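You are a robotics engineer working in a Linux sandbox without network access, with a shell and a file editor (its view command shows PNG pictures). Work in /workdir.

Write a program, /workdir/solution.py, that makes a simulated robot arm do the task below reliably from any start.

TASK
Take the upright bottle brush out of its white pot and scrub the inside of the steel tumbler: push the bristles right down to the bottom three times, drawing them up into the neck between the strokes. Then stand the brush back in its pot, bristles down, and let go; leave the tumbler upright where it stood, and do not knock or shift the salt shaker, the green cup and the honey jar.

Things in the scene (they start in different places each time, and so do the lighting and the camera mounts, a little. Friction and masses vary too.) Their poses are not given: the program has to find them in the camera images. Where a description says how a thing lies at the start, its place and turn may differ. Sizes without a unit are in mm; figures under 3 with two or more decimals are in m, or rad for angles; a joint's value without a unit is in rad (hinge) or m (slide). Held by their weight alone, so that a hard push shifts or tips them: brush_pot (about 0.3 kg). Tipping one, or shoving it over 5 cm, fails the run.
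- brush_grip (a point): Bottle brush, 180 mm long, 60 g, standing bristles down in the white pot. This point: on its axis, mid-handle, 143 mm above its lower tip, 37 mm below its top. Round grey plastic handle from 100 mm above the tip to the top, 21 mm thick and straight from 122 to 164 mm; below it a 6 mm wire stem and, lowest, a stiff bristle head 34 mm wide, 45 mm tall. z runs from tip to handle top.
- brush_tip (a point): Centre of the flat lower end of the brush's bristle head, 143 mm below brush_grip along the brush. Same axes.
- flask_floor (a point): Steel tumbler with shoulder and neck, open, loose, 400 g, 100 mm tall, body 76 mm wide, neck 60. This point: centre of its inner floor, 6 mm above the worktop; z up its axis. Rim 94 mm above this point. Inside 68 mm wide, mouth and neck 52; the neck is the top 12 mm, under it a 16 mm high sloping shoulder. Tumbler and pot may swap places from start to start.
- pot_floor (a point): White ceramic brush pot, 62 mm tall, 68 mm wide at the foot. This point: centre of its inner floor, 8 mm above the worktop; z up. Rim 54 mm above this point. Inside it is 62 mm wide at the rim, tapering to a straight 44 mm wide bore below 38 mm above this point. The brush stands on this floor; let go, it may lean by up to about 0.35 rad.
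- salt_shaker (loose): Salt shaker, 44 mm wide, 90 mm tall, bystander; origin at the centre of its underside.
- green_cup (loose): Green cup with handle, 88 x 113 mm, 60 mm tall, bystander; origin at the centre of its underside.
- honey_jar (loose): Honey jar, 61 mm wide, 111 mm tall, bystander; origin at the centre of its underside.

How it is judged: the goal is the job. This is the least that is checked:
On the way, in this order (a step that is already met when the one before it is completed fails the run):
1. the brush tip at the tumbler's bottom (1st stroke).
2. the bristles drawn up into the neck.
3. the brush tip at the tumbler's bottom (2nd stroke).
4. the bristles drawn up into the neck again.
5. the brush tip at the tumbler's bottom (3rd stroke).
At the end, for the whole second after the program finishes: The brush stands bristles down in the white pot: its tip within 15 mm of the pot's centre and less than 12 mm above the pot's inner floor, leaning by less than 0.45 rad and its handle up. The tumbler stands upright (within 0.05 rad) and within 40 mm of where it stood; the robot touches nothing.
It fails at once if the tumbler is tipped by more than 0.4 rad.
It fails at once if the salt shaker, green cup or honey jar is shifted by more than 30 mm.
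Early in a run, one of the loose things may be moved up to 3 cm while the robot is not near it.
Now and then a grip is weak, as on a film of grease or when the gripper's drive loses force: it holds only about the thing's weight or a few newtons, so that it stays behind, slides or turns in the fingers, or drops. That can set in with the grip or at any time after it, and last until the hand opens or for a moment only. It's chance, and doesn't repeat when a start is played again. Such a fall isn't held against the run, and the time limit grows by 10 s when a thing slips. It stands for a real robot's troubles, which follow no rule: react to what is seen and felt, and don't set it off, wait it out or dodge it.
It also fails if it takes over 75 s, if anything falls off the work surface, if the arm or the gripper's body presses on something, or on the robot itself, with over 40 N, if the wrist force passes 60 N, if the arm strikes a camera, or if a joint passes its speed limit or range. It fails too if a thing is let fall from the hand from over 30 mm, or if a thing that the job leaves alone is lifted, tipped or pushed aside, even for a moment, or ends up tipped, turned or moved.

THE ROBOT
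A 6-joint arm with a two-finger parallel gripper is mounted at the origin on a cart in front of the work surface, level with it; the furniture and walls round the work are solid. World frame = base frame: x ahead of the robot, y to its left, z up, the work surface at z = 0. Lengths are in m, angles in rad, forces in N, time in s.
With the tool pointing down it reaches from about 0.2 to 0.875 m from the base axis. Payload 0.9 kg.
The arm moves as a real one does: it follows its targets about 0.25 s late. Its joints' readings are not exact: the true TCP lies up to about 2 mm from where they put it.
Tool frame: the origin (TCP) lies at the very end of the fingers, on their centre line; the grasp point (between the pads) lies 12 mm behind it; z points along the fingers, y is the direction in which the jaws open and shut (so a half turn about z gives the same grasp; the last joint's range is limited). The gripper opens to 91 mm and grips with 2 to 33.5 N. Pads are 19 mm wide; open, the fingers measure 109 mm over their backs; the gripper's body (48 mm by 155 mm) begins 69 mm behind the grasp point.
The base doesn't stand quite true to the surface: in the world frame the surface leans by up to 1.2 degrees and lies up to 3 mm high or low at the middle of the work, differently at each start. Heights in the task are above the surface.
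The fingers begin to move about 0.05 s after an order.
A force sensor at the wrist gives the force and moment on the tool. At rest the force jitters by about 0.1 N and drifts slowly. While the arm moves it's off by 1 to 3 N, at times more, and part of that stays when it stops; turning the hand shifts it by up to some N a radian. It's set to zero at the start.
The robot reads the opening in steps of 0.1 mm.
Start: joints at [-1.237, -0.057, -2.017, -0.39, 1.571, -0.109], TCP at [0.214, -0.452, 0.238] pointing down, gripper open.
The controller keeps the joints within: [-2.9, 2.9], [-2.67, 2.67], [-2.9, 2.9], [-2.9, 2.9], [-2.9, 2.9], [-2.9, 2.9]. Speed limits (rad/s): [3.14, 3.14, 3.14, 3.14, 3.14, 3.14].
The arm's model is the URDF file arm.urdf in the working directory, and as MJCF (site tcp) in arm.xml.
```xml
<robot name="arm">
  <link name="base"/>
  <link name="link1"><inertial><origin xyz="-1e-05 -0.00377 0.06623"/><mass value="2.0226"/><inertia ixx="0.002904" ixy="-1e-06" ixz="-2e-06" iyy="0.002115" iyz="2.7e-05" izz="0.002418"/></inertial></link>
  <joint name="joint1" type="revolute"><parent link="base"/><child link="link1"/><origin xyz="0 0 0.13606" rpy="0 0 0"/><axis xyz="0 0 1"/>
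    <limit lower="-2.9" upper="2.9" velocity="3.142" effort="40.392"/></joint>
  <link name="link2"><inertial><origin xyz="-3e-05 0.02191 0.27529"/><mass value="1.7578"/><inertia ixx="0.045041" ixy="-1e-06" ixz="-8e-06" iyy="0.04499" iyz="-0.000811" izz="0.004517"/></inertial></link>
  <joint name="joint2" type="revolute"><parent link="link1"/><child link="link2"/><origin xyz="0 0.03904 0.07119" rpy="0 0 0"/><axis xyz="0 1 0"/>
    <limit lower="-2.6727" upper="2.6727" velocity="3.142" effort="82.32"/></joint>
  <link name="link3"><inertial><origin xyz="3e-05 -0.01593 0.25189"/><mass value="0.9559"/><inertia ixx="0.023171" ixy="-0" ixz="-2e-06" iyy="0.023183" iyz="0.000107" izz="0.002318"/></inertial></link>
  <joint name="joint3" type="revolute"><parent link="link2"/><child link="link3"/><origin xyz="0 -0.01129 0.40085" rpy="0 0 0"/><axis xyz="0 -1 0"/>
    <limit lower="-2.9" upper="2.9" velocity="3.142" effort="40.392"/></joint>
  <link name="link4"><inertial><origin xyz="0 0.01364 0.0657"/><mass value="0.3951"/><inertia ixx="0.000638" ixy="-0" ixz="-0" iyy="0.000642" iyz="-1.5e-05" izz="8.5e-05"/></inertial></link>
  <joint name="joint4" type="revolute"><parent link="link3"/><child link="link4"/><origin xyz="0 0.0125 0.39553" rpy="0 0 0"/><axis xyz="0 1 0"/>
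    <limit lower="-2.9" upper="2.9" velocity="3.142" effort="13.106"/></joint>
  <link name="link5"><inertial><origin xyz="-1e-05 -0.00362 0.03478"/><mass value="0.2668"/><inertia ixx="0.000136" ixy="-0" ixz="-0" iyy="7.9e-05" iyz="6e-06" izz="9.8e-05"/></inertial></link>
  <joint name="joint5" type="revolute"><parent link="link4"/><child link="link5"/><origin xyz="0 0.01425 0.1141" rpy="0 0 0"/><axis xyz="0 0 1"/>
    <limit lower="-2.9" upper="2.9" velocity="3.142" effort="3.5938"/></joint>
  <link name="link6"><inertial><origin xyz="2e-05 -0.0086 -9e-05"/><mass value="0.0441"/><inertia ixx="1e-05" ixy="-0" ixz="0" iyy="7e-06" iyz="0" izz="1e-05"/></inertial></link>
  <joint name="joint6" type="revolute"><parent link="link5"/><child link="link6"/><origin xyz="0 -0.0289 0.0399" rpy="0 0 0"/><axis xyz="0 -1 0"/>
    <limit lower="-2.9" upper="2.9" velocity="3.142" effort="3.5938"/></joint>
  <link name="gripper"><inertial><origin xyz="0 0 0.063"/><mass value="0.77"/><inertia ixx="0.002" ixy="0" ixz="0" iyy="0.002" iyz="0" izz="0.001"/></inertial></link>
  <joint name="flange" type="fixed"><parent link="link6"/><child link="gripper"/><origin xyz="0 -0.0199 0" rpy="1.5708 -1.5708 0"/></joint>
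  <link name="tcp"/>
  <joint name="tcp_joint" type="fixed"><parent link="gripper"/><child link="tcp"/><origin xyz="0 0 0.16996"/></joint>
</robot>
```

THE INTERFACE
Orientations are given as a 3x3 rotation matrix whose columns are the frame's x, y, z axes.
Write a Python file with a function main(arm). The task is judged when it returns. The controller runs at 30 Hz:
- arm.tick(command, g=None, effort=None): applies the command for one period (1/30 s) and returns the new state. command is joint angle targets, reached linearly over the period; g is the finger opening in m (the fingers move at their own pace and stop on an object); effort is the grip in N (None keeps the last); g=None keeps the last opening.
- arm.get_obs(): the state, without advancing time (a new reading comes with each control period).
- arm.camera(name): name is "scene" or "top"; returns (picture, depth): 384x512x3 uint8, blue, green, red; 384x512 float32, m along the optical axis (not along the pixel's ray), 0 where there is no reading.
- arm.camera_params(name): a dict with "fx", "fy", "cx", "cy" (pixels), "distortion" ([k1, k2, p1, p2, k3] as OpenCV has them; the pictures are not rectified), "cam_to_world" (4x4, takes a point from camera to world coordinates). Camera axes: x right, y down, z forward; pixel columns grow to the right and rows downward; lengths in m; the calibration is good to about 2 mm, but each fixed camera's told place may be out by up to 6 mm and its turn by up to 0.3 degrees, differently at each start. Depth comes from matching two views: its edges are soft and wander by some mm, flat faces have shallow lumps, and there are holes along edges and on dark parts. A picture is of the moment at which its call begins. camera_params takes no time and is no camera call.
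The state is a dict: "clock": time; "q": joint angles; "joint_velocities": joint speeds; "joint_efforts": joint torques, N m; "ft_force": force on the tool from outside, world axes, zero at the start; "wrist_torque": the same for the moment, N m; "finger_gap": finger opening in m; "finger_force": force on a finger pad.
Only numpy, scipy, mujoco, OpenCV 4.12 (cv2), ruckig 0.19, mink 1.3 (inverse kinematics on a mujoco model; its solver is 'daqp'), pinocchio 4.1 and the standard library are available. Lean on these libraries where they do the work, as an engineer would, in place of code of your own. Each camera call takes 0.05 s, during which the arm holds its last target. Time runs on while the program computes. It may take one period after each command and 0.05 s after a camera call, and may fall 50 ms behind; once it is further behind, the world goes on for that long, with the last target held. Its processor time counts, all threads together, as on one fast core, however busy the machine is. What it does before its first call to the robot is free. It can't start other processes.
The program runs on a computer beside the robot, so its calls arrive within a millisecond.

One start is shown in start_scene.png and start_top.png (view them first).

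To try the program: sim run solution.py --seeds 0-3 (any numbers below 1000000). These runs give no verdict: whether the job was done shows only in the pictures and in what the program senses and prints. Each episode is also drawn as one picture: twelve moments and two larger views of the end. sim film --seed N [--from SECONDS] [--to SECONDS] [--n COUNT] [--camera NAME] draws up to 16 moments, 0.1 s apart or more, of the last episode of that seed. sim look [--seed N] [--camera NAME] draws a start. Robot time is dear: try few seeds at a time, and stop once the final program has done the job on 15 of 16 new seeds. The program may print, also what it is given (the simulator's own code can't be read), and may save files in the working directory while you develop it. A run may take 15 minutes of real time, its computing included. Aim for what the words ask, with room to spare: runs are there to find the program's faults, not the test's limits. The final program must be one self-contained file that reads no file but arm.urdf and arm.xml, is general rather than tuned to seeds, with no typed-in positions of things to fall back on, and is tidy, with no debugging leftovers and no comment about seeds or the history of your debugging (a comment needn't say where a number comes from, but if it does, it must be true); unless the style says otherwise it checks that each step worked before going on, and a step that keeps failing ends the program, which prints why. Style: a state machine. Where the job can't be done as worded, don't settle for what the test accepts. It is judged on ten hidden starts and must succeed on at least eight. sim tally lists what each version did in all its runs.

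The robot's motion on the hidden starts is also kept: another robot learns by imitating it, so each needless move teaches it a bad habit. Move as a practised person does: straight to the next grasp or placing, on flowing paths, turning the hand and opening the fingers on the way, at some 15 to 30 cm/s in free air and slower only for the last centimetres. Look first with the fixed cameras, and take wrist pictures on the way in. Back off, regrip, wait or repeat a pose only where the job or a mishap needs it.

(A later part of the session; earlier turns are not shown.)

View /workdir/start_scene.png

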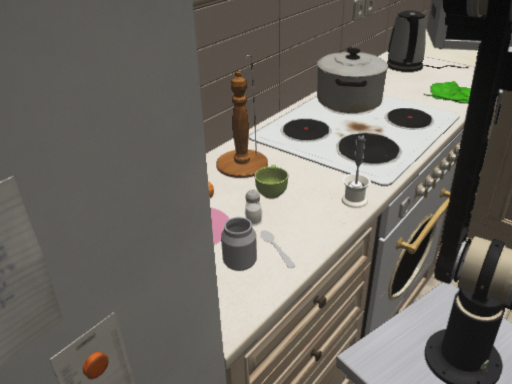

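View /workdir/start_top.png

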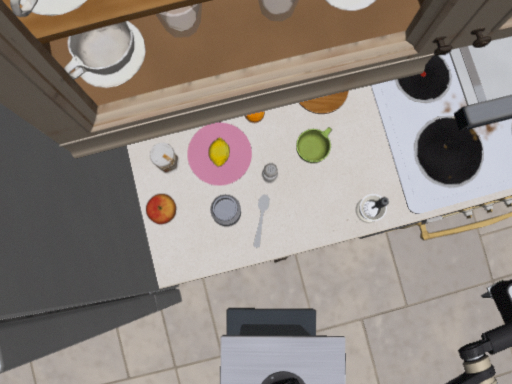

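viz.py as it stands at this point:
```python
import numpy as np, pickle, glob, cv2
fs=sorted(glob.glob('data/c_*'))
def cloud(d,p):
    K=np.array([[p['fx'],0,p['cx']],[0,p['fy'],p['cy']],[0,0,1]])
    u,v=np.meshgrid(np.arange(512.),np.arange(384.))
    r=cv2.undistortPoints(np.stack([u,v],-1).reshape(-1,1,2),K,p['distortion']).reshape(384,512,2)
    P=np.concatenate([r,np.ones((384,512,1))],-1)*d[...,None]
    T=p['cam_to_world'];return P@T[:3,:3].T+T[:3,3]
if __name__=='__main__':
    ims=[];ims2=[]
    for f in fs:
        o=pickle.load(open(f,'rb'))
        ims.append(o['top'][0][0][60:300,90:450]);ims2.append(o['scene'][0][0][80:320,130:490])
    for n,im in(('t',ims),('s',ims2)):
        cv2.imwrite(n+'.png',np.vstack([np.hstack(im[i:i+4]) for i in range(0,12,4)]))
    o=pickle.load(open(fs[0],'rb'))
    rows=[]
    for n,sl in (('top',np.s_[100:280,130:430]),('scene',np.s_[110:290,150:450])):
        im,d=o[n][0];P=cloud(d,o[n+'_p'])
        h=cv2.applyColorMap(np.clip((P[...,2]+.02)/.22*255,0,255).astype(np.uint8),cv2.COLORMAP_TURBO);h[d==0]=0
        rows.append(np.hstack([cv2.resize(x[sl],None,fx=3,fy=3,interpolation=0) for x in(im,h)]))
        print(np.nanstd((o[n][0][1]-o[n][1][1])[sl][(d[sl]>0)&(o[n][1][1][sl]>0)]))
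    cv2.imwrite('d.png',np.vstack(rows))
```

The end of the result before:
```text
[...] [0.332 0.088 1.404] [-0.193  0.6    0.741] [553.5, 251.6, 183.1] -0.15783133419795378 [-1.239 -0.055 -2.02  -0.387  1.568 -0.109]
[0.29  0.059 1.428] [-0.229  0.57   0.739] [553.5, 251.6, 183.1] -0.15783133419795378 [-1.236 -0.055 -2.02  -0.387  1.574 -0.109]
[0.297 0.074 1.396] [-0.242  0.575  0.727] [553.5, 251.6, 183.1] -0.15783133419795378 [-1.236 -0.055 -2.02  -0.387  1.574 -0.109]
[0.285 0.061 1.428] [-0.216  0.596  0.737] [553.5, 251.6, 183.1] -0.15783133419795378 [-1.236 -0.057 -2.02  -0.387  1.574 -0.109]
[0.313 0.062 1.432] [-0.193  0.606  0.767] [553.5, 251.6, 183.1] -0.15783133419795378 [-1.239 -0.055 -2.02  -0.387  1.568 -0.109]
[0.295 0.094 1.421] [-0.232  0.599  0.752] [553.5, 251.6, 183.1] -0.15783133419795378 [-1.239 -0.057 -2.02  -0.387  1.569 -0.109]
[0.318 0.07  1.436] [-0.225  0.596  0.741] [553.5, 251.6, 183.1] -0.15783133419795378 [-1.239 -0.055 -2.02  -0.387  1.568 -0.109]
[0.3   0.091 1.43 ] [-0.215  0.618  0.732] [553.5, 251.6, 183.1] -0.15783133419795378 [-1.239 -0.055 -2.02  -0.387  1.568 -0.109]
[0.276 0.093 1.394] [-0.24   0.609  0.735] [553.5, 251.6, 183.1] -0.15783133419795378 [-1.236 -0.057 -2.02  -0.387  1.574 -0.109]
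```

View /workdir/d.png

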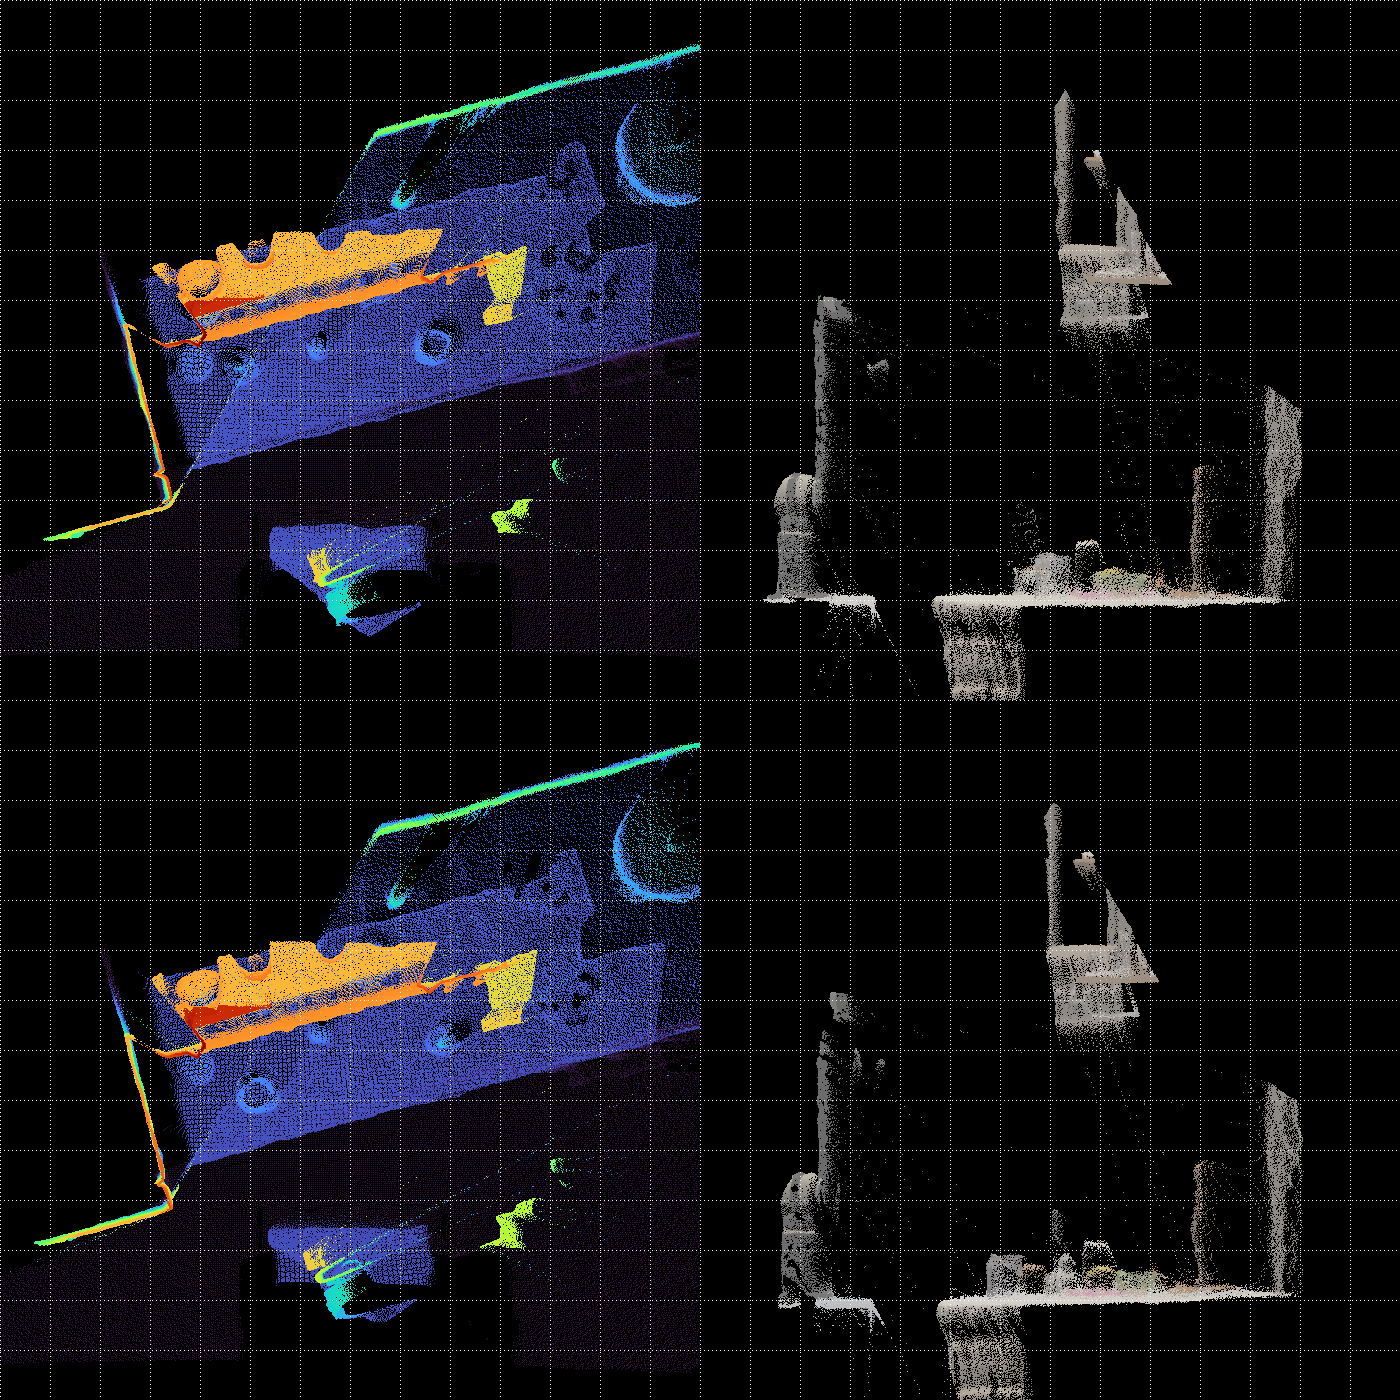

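```bash
cd /workdir; cat > cap2.py <<'E'
import numpy as np, pickle, os, time, mujoco, mink
m=mujoco.MjModel.from_xml_path('arm.xml');cfg=mink.Configuration(m)
task=mink.FrameTask('tcp','site',1.,1.)
def Rz(a):
    c,s=np.cos(a),np.sin(a);return np.array([[c,s,0],[s,-c,0],[0,0,-1.]])
def ik(p,a):
    task.set_target(mink.SE3.from_rotation_and_translation(mink.SO3.from_matrix(Rz(a)),p))
    for _ in range(3): cfg.integrate_inplace(mink.solve_ik(cfg,[task],1.,'daqp',1e-8),1.)
    return cfg.q.copy()
def main(arm):
    o=arm.get_obs();cfg.update(o['q']);T=cfg.get_transform_frame_to_world('tcp','site').as_matrix();print(T)
    p=T[:3,3].copy();a=np.arctan2(T[1,0],T[0,0]);print(a)
    shots=[];log=[]
    def shot():
        o=arm.get_obs();shots.append((o,arm.camera('top'),arm.camera('scene')))
    shot()
    for tgt,da,g in (((.40,-.2,.24),0,.091),((.42,-.08,.24),0,.05),((.40,.05,.24),.8,.05),((.40,.18,.24),.8,.05)):
        tgt=np.array(tgt);N=int(30*max(1.,np.linalg.norm(tgt-p)/.17))
        for i in range(N+20):
            s=min(1,(i+1)/N);s=s**3*(10-15*s+6*s*s)
            q=ik(p+s*(tgt-p),a+s*da);log.append((q,arm.tick(q,g)))
        p=tgt;a+=da;shot();print(q)
    pickle.dump(dict(shots=shots,log=log,top_p=arm.camera_params('top'),scene_p=arm.camera_params('scene')),open('data/m_%d.pkl'%os.getpid(),'wb'))
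E
sim run cap2.py --seeds 0-0; cat > v3.py <<'E'
from viz import *
o=pickle.load(open(sorted(glob.glob('data/m_*'))[0],'rb'))
cv2.imwrite('d.png',np.vstack([np.hstack([cv2.resize(x[0],None,fx=1.5,fy=1.5,interpolation=2) for x in s[1:]]) for s in o['shots'][1:]]))
E
python3 v3.py
```

View /workdir/d.png

```text
seed 0: ran (9.27 s)
  peaks (forces smoothed over 0.04 s; joint_speed as a share of its limit): {'wrist_N': 0.92, 'joint_speed': 0.27}
  printed:
    [[ 4.29782790e-01 -9.02932233e-01  3.67615008e-04  2.14959544e-01]
     [-9.02904720e-01 -4.29766440e-01  7.99214994e-03 -4.49901284e-01]
     [-7.05838120e-03 -3.76680982e-03 -9.99967995e-01  2.35660592e-01]
     [ 0.00000000e+00  0.00000000e+00  0.00000000e+00  1.00000000e+00]]
    -1.126532266810647
    [-0.58581664 -0.19970681 -2.13601357 -0.36550854  1.57079318  0.54071195]
    [-0.31603909 -0.25528221 -2.17802379 -0.35194259  1.5707938   0.8104895 ]
    [-0.01125773 -0.32713656 -2.22769917 -0.32976515  1.57079283  0.31527086]
    [ 0.29828309 -0.22372624 -2.15456278 -0.36004086  1.57079271 -0.17518831]
seed 0 drawn, picture: /workdir/pics/film_13_0.png
1 run
```

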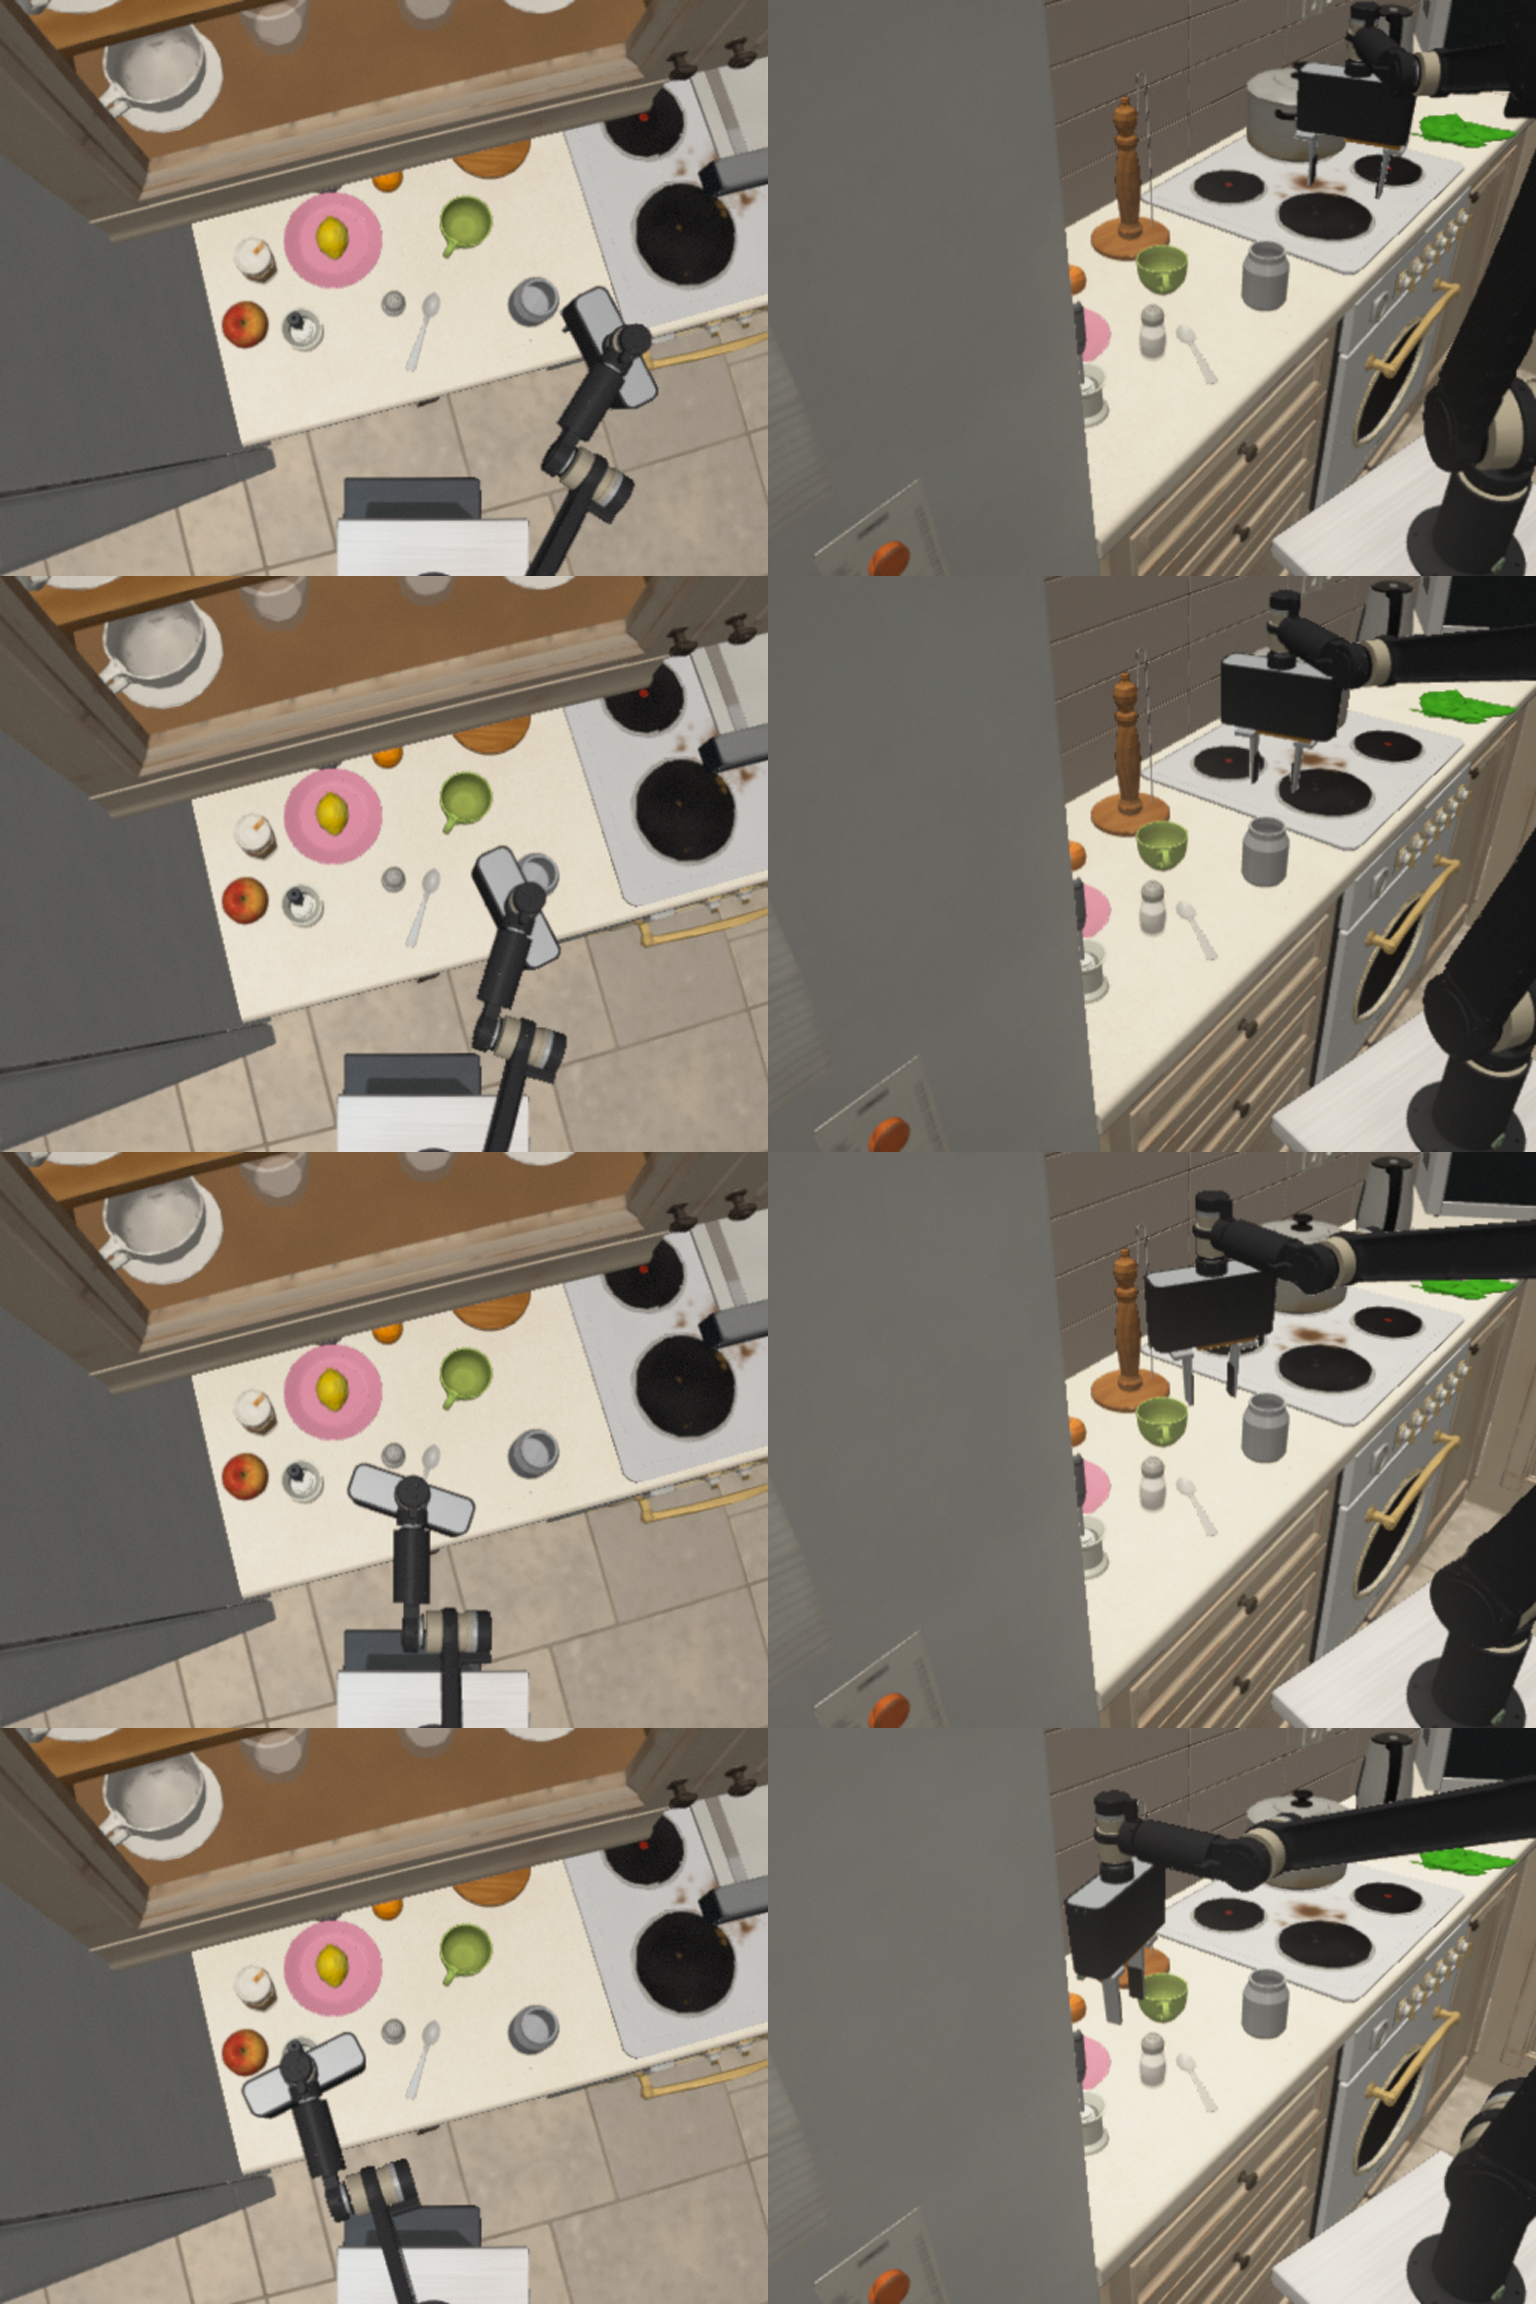

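```bash
cd /workdir; cat > v3.py <<'E'
from viz import *
import mujoco
m=mujoco.MjModel.from_xml_path('arm.xml');D=mujoco.MjData(m)
def fk(q):
    D.qpos[:]=q;mujoco.mj_kinematics(m,D);return D.site_xpos[0].copy(),D.site_xmat[0].reshape(3,3).copy()
def proj(P,p):
    T=p['cam_to_world'];c=(P-T[:3,3])@T[:3,:3];x=c[...,:2]/c[...,2:];x=x*(1+p['distortion'][0]*(x*x).sum(-1,keepdims=True))
    return (x*[p['fx'],p['fy']]+[p['cx'],p['cy']]).astype(np.float32)
if __name__=='__main__':
  o=pickle.load(open(sorted(glob.glob('data/m_*'))[0],'rb'))
  rows=[]
  for s in o['shots']:
    p,R=fk(s[0]['q'])
    P=cloud(s[1][1],o['top_p']);L=(P-p)@R
    k=(abs(L[...,0])<.012)&(abs(L[...,1])<.065)&(abs(L[...,1])>.04)&(L[...,2]<-.1)&(L[...,2]>-.2)
    print(k.sum(),np.median(L[k][:,2]))
    y,x=np.meshgrid(np.arange(-100,100,.25),np.arange(-45,45,.25))
    W=np.stack([x,y,x*0-158],-1)/1000@R.T+p
    uv=proj(W,o['top_p']);a=cv2.remap(s[1][0],uv,None,2);a[180,::3]=(0,0,255);a[::3,400]=(0,0,255)
    y,z=np.meshgrid(np.arange(-100,100,.5),np.arange(-170,10,.5))
    W=np.stack([y*0,y,z],-1)/1000@R.T+p
    uv=proj(W,o['scene_p']);b=cv2.remap(s[2][0],uv,None,2);b[340,::3]=(0,0,255);b[::3,200]=(0,0,255)
    rows.append(np.hstack([a,b]))
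  cv2.imwrite('d.png',np.vstack(rows))
  for q,s in o['log'][:140:3]:
    a=fk(q)[0];b=fk(s['q'])[0];print(round(s['clock'],2),(a*1e3).round(1),(b*1e3).round(1),s['ft_force'].round(2),s['wrist_torque'].round(3),s['finger_gap'])
  ims=[]
  for f in fs[:12]:
    o=pickle.load(open(f,'rb'))
    y,x=np.meshgrid(np.arange(350,-200,-1.),np.arange(580,330,-1.))
    ims.append(cv2.remap(o['top'][0][0],proj(np.stack([x,y,x*0+60],-1)/1000,o['top_p']),None,2))
  cv2.imwrite('t.png',np.vstack([np.hstack(ims[i:i+3]) for i in range(0,12,3)]))
E
python3 v3.py
```

View /workdir/d.png

View /workdir/t.png

```text
0 nan
341 -0.16696931314391947
323 -0.16632554680274467
363 -0.16708174266109185
356 -0.16710890777001391
0.13 [ 215.  -449.9  235.7] [ 215.  -449.9  235.6] [-0.06 -0.19  0.11] [-0.    -0.023 -0.001] 0.09116
0.23 [ 215.6 -449.   235.7] [ 215.  -450.1  235.7] [-0.46 -0.22 -0.05] [-0.024  0.009  0.009] 0.091054
0.33 [ 218.2 -445.5  235.7] [ 215.2 -449.9  235.2] [-0.44 -0.39  0.09] [-0.03   0.02  -0.013] 0.091054
0.43 [ 223.7 -438.1  235.9] [ 215.6 -448.7  235. ] [-0.24 -0.59  0.16] [-0.02   0.007  0.008] 0.090948
0.53 [ 232.4 -426.4  236.1] [ 216.3 -445.9  235.3] [-1.16 -0.11 -1.18] [-0.055  0.1    0.01 ] 0.090948
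0.63 [ 244.2 -410.4  236.3] [ 222.1 -439.   235.7] [-0.77  0.46 -0.56] [-0.015  0.007  0.007] 0.090948
0.73 [ 259.  -390.4  236.7] [ 230.8 -428.4  236.2] [-1.22 -0.9  -0.25] [-0.007  0.032  0.008] 0.090948
0.83 [ 276.1 -367.4  237.1] [ 242.2 -413.7  236.5] [-1.97 -0.93  0.39] [-0.006  0.032 -0.007] 0.090948
0.93 [ 294.7 -342.2  237.5] [ 256.1 -395.5  236.9] [-0.64 -0.79 -1.65] [-0.021  0.014  0.012] 0.090948
1.03 [ 313.9 -316.3  238. ] [ 272.4 -374.2  237.4] [0.02 0.8  1.1 ] [-0.003  0.027 -0.01 ] 0.090948
1.13 [ 332.8 -290.7  238.4] [ 290.2 -350.7  237.8] [ 0.49  0.89 -0.51] [ 0.009  0.015 -0.018] 0.090948
1.23 [ 350.5 -266.9  238.8] [ 309.  -325.9  238.2] [-0.14  0.5  -0.37] [-0.021  0.002 -0.013] 0.090948
1.33 [ 366.1 -245.8  239.2] [ 328.5 -300.1  238.7] [-1.97  0.32 -0.6 ] [0.021 0.004 0.004] 0.090948
1.43 [ 379.  -228.4  239.5] [ 346.4 -275.8  239. ] [ 0.6  -0.83 -0.58] [0.037 0.    0.021] 0.090948
1.53 [ 388.7 -215.2  239.7] [ 361.8 -254.3  239.3] [-1.06  1.08 -0.5 ] [0.003 0.013 0.008] 0.090948
1.63 [ 395.2 -206.4  239.9] [ 374.2 -235.4  239.2] [0.37 0.34 1.26] [ 0.011 -0.025  0.001] 0.090948
1.73 [ 398.7 -201.7  240. ] [ 384.  -220.5  239. ] [ 1.03  1.19 -0.23] [ 0.042 -0.024 -0.008] 0.090948
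1.83 [ 399.9 -200.1  240. ] [ 391.1 -210.1  239.2] [ 0.08  0.66 -0.1 ] [ 0.025 -0.009  0.001] 0.090948
1.93 [ 400. -200.  240.] [ 395.7 -204.4  239.6] [0.82 0.46 0.11] [0.037 0.01  0.026] 0.090948
2.03 [ 400. -200.  240.] [ 398.  -201.6  239.7] [ 0.39  0.7  -0.29] [ 0.031 -0.003  0.002] 0.090948
2.13 [ 400. -200.  240.] [ 399.1 -200.6  239.8] [-0.35  0.3  -0.47] [0.009 0.01  0.011] 0.090948
2.23 [ 400. -200.  240.] [ 399.5 -200.3  239.9] [-0.43  0.46 -0.53] [0.02  0.025 0.002] 0.090948
2.33 [ 400. -200.  240.] [ 399.7 -200.2  239.9] [-0.31  0.6  -0.47] [0.018 0.009 0.009] 0.090948
2.43 [ 400. -200.  240.] [ 399.8 -200.1  239.9] [-0.5   0.24 -0.58] [0.004 0.017 0.008] 0.090948
2.53 [ 400. -200.  240.] [ 399.9 -200.1  239.9] [-0.7   0.21 -0.42] [ 0.024  0.03  -0.012] 0.090948
2.73 [ 400.1 -199.7  240. ] [ 399.9 -200.   239.9] [-0.35  0.28 -0.67] [ 0.011  0.016 -0.005] 0.090418
2.83 [ 400.7 -195.7  240. ] [ 400.  -199.9  239.9] [-0.25  0.21 -0.46] [ 0.011  0.023 -0.01 ] 0.0795
2.93 [ 402.4 -185.4  240. ] [ 400.4 -199.2  239.9] [ 0.07  0.29 -0.36] [ 0.008 -0.018 -0.002] 0.065084
3.03 [ 405.2 -168.6  240. ] [ 400.7 -197.3  240.7] [ 0.23 -1.07  0.73] [-0.01  -0.019  0.01 ] 0.052682
3.13 [ 408.8 -147.5  240. ] [ 402.6 -187.3  240.7] [-0.39 -0.66 -0.25] [-0.043  0.    -0.009] 0.05035
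3.23 [ 412.5 -125.2  240. ] [ 405.3 -172.2  240.5] [ 0.49 -0.99 -0.6 ] [-0.026  0.006 -0.   ] 0.050032
3.33 [ 415.8 -105.2  240. ] [ 408.7 -153.6  240.5] [ 0.35 -0.81 -0.84] [-0.012  0.001  0.008] 0.050032
3.43 [418.3 -90.4 240. ] [ 412.6 -132.8  240.6] [-0.52  0.11  1.09] [-0.     0.033 -0.004] 0.050032
3.53 [419.6 -82.3 240. ] [ 416.2 -112.4  240.6] [ 0.66  0.19 -1.67] [0.008 0.007 0.02 ] 0.050032
3.63 [420. -80. 240.] [418.5 -97.4 240.6] [-0.81  0.08 -1.64] [0.026 0.003 0.033] 0.050032
3.73 [420. -80. 240.] [419.6 -87.9 240.4] [-0.09  0.45 -0.29] [ 0.028 -0.002 -0.004] 0.050032
3.83 [420. -80. 240.] [420.  -83.2 240.2] [ 0.23 -0.11  0.22] [0.015 0.004 0.018] 0.050032
3.93 [420. -80. 240.] [420.1 -81.3 240.1] [-0.61  0.39 -0.51] [0.027 0.025 0.013] 0.050032
4.03 [420. -80. 240.] [420.1 -80.6 240.1] [-0.58  0.45  0.16] [0.036 0.009 0.009] 0.050032
4.13 [420. -80. 240.] [420.  -80.3 240. ] [-0.19 -0.12  0.06] [0.026 0.023 0.008] 0.050032
4.23 [420. -80. 240.] [420.  -80.2 240. ] [-0.15  0.24 -0.06] [0.007 0.011 0.006] 0.050032
4.33 [420. -80. 240.] [420.  -80.2 240. ] [-0.27  0.32 -0.12] [0.03  0.001 0.001] 0.050032
4.53 [419.8 -78.9 240. ] [420.  -80.1 240. ] [-0.24  0.36 -0.33] [0.012 0.009 0.017] 0.050032
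4.63 [418.8 -72.5 240. ] [419.9 -79.8 240. ] [-0.11  0.27 -0.18] [0.009 0.027 0.009] 0.050032
4.73 [416.7 -58.8 240. ] [419.5 -78.5 240. ] [ 0.2  -0.34  0.34] [0.028 0.005 0.003] 0.050032
4.83 [413.7 -38.7 240. ] [418.2 -73.4 240. ] [-0.07 -0.48 -0.72] [-0.009  0.016 -0.008] 0.050032
4.93 [410. -15. 240.] [416.6 -61.3 240. ] [0.48 0.93 0.35] [-0.004  0.026 -0.007] 0.050032
numpy/_core/fromnumeric.py:3860: RuntimeWarning: Mean of empty slice.
  return _methods._mean(a, axis=axis, dtype=dtype,
numpy/_core/_methods.py:144: RuntimeWarning: invalid value encountered in scalar divide
  ret = ret.dtype.type(ret / rcount)
```

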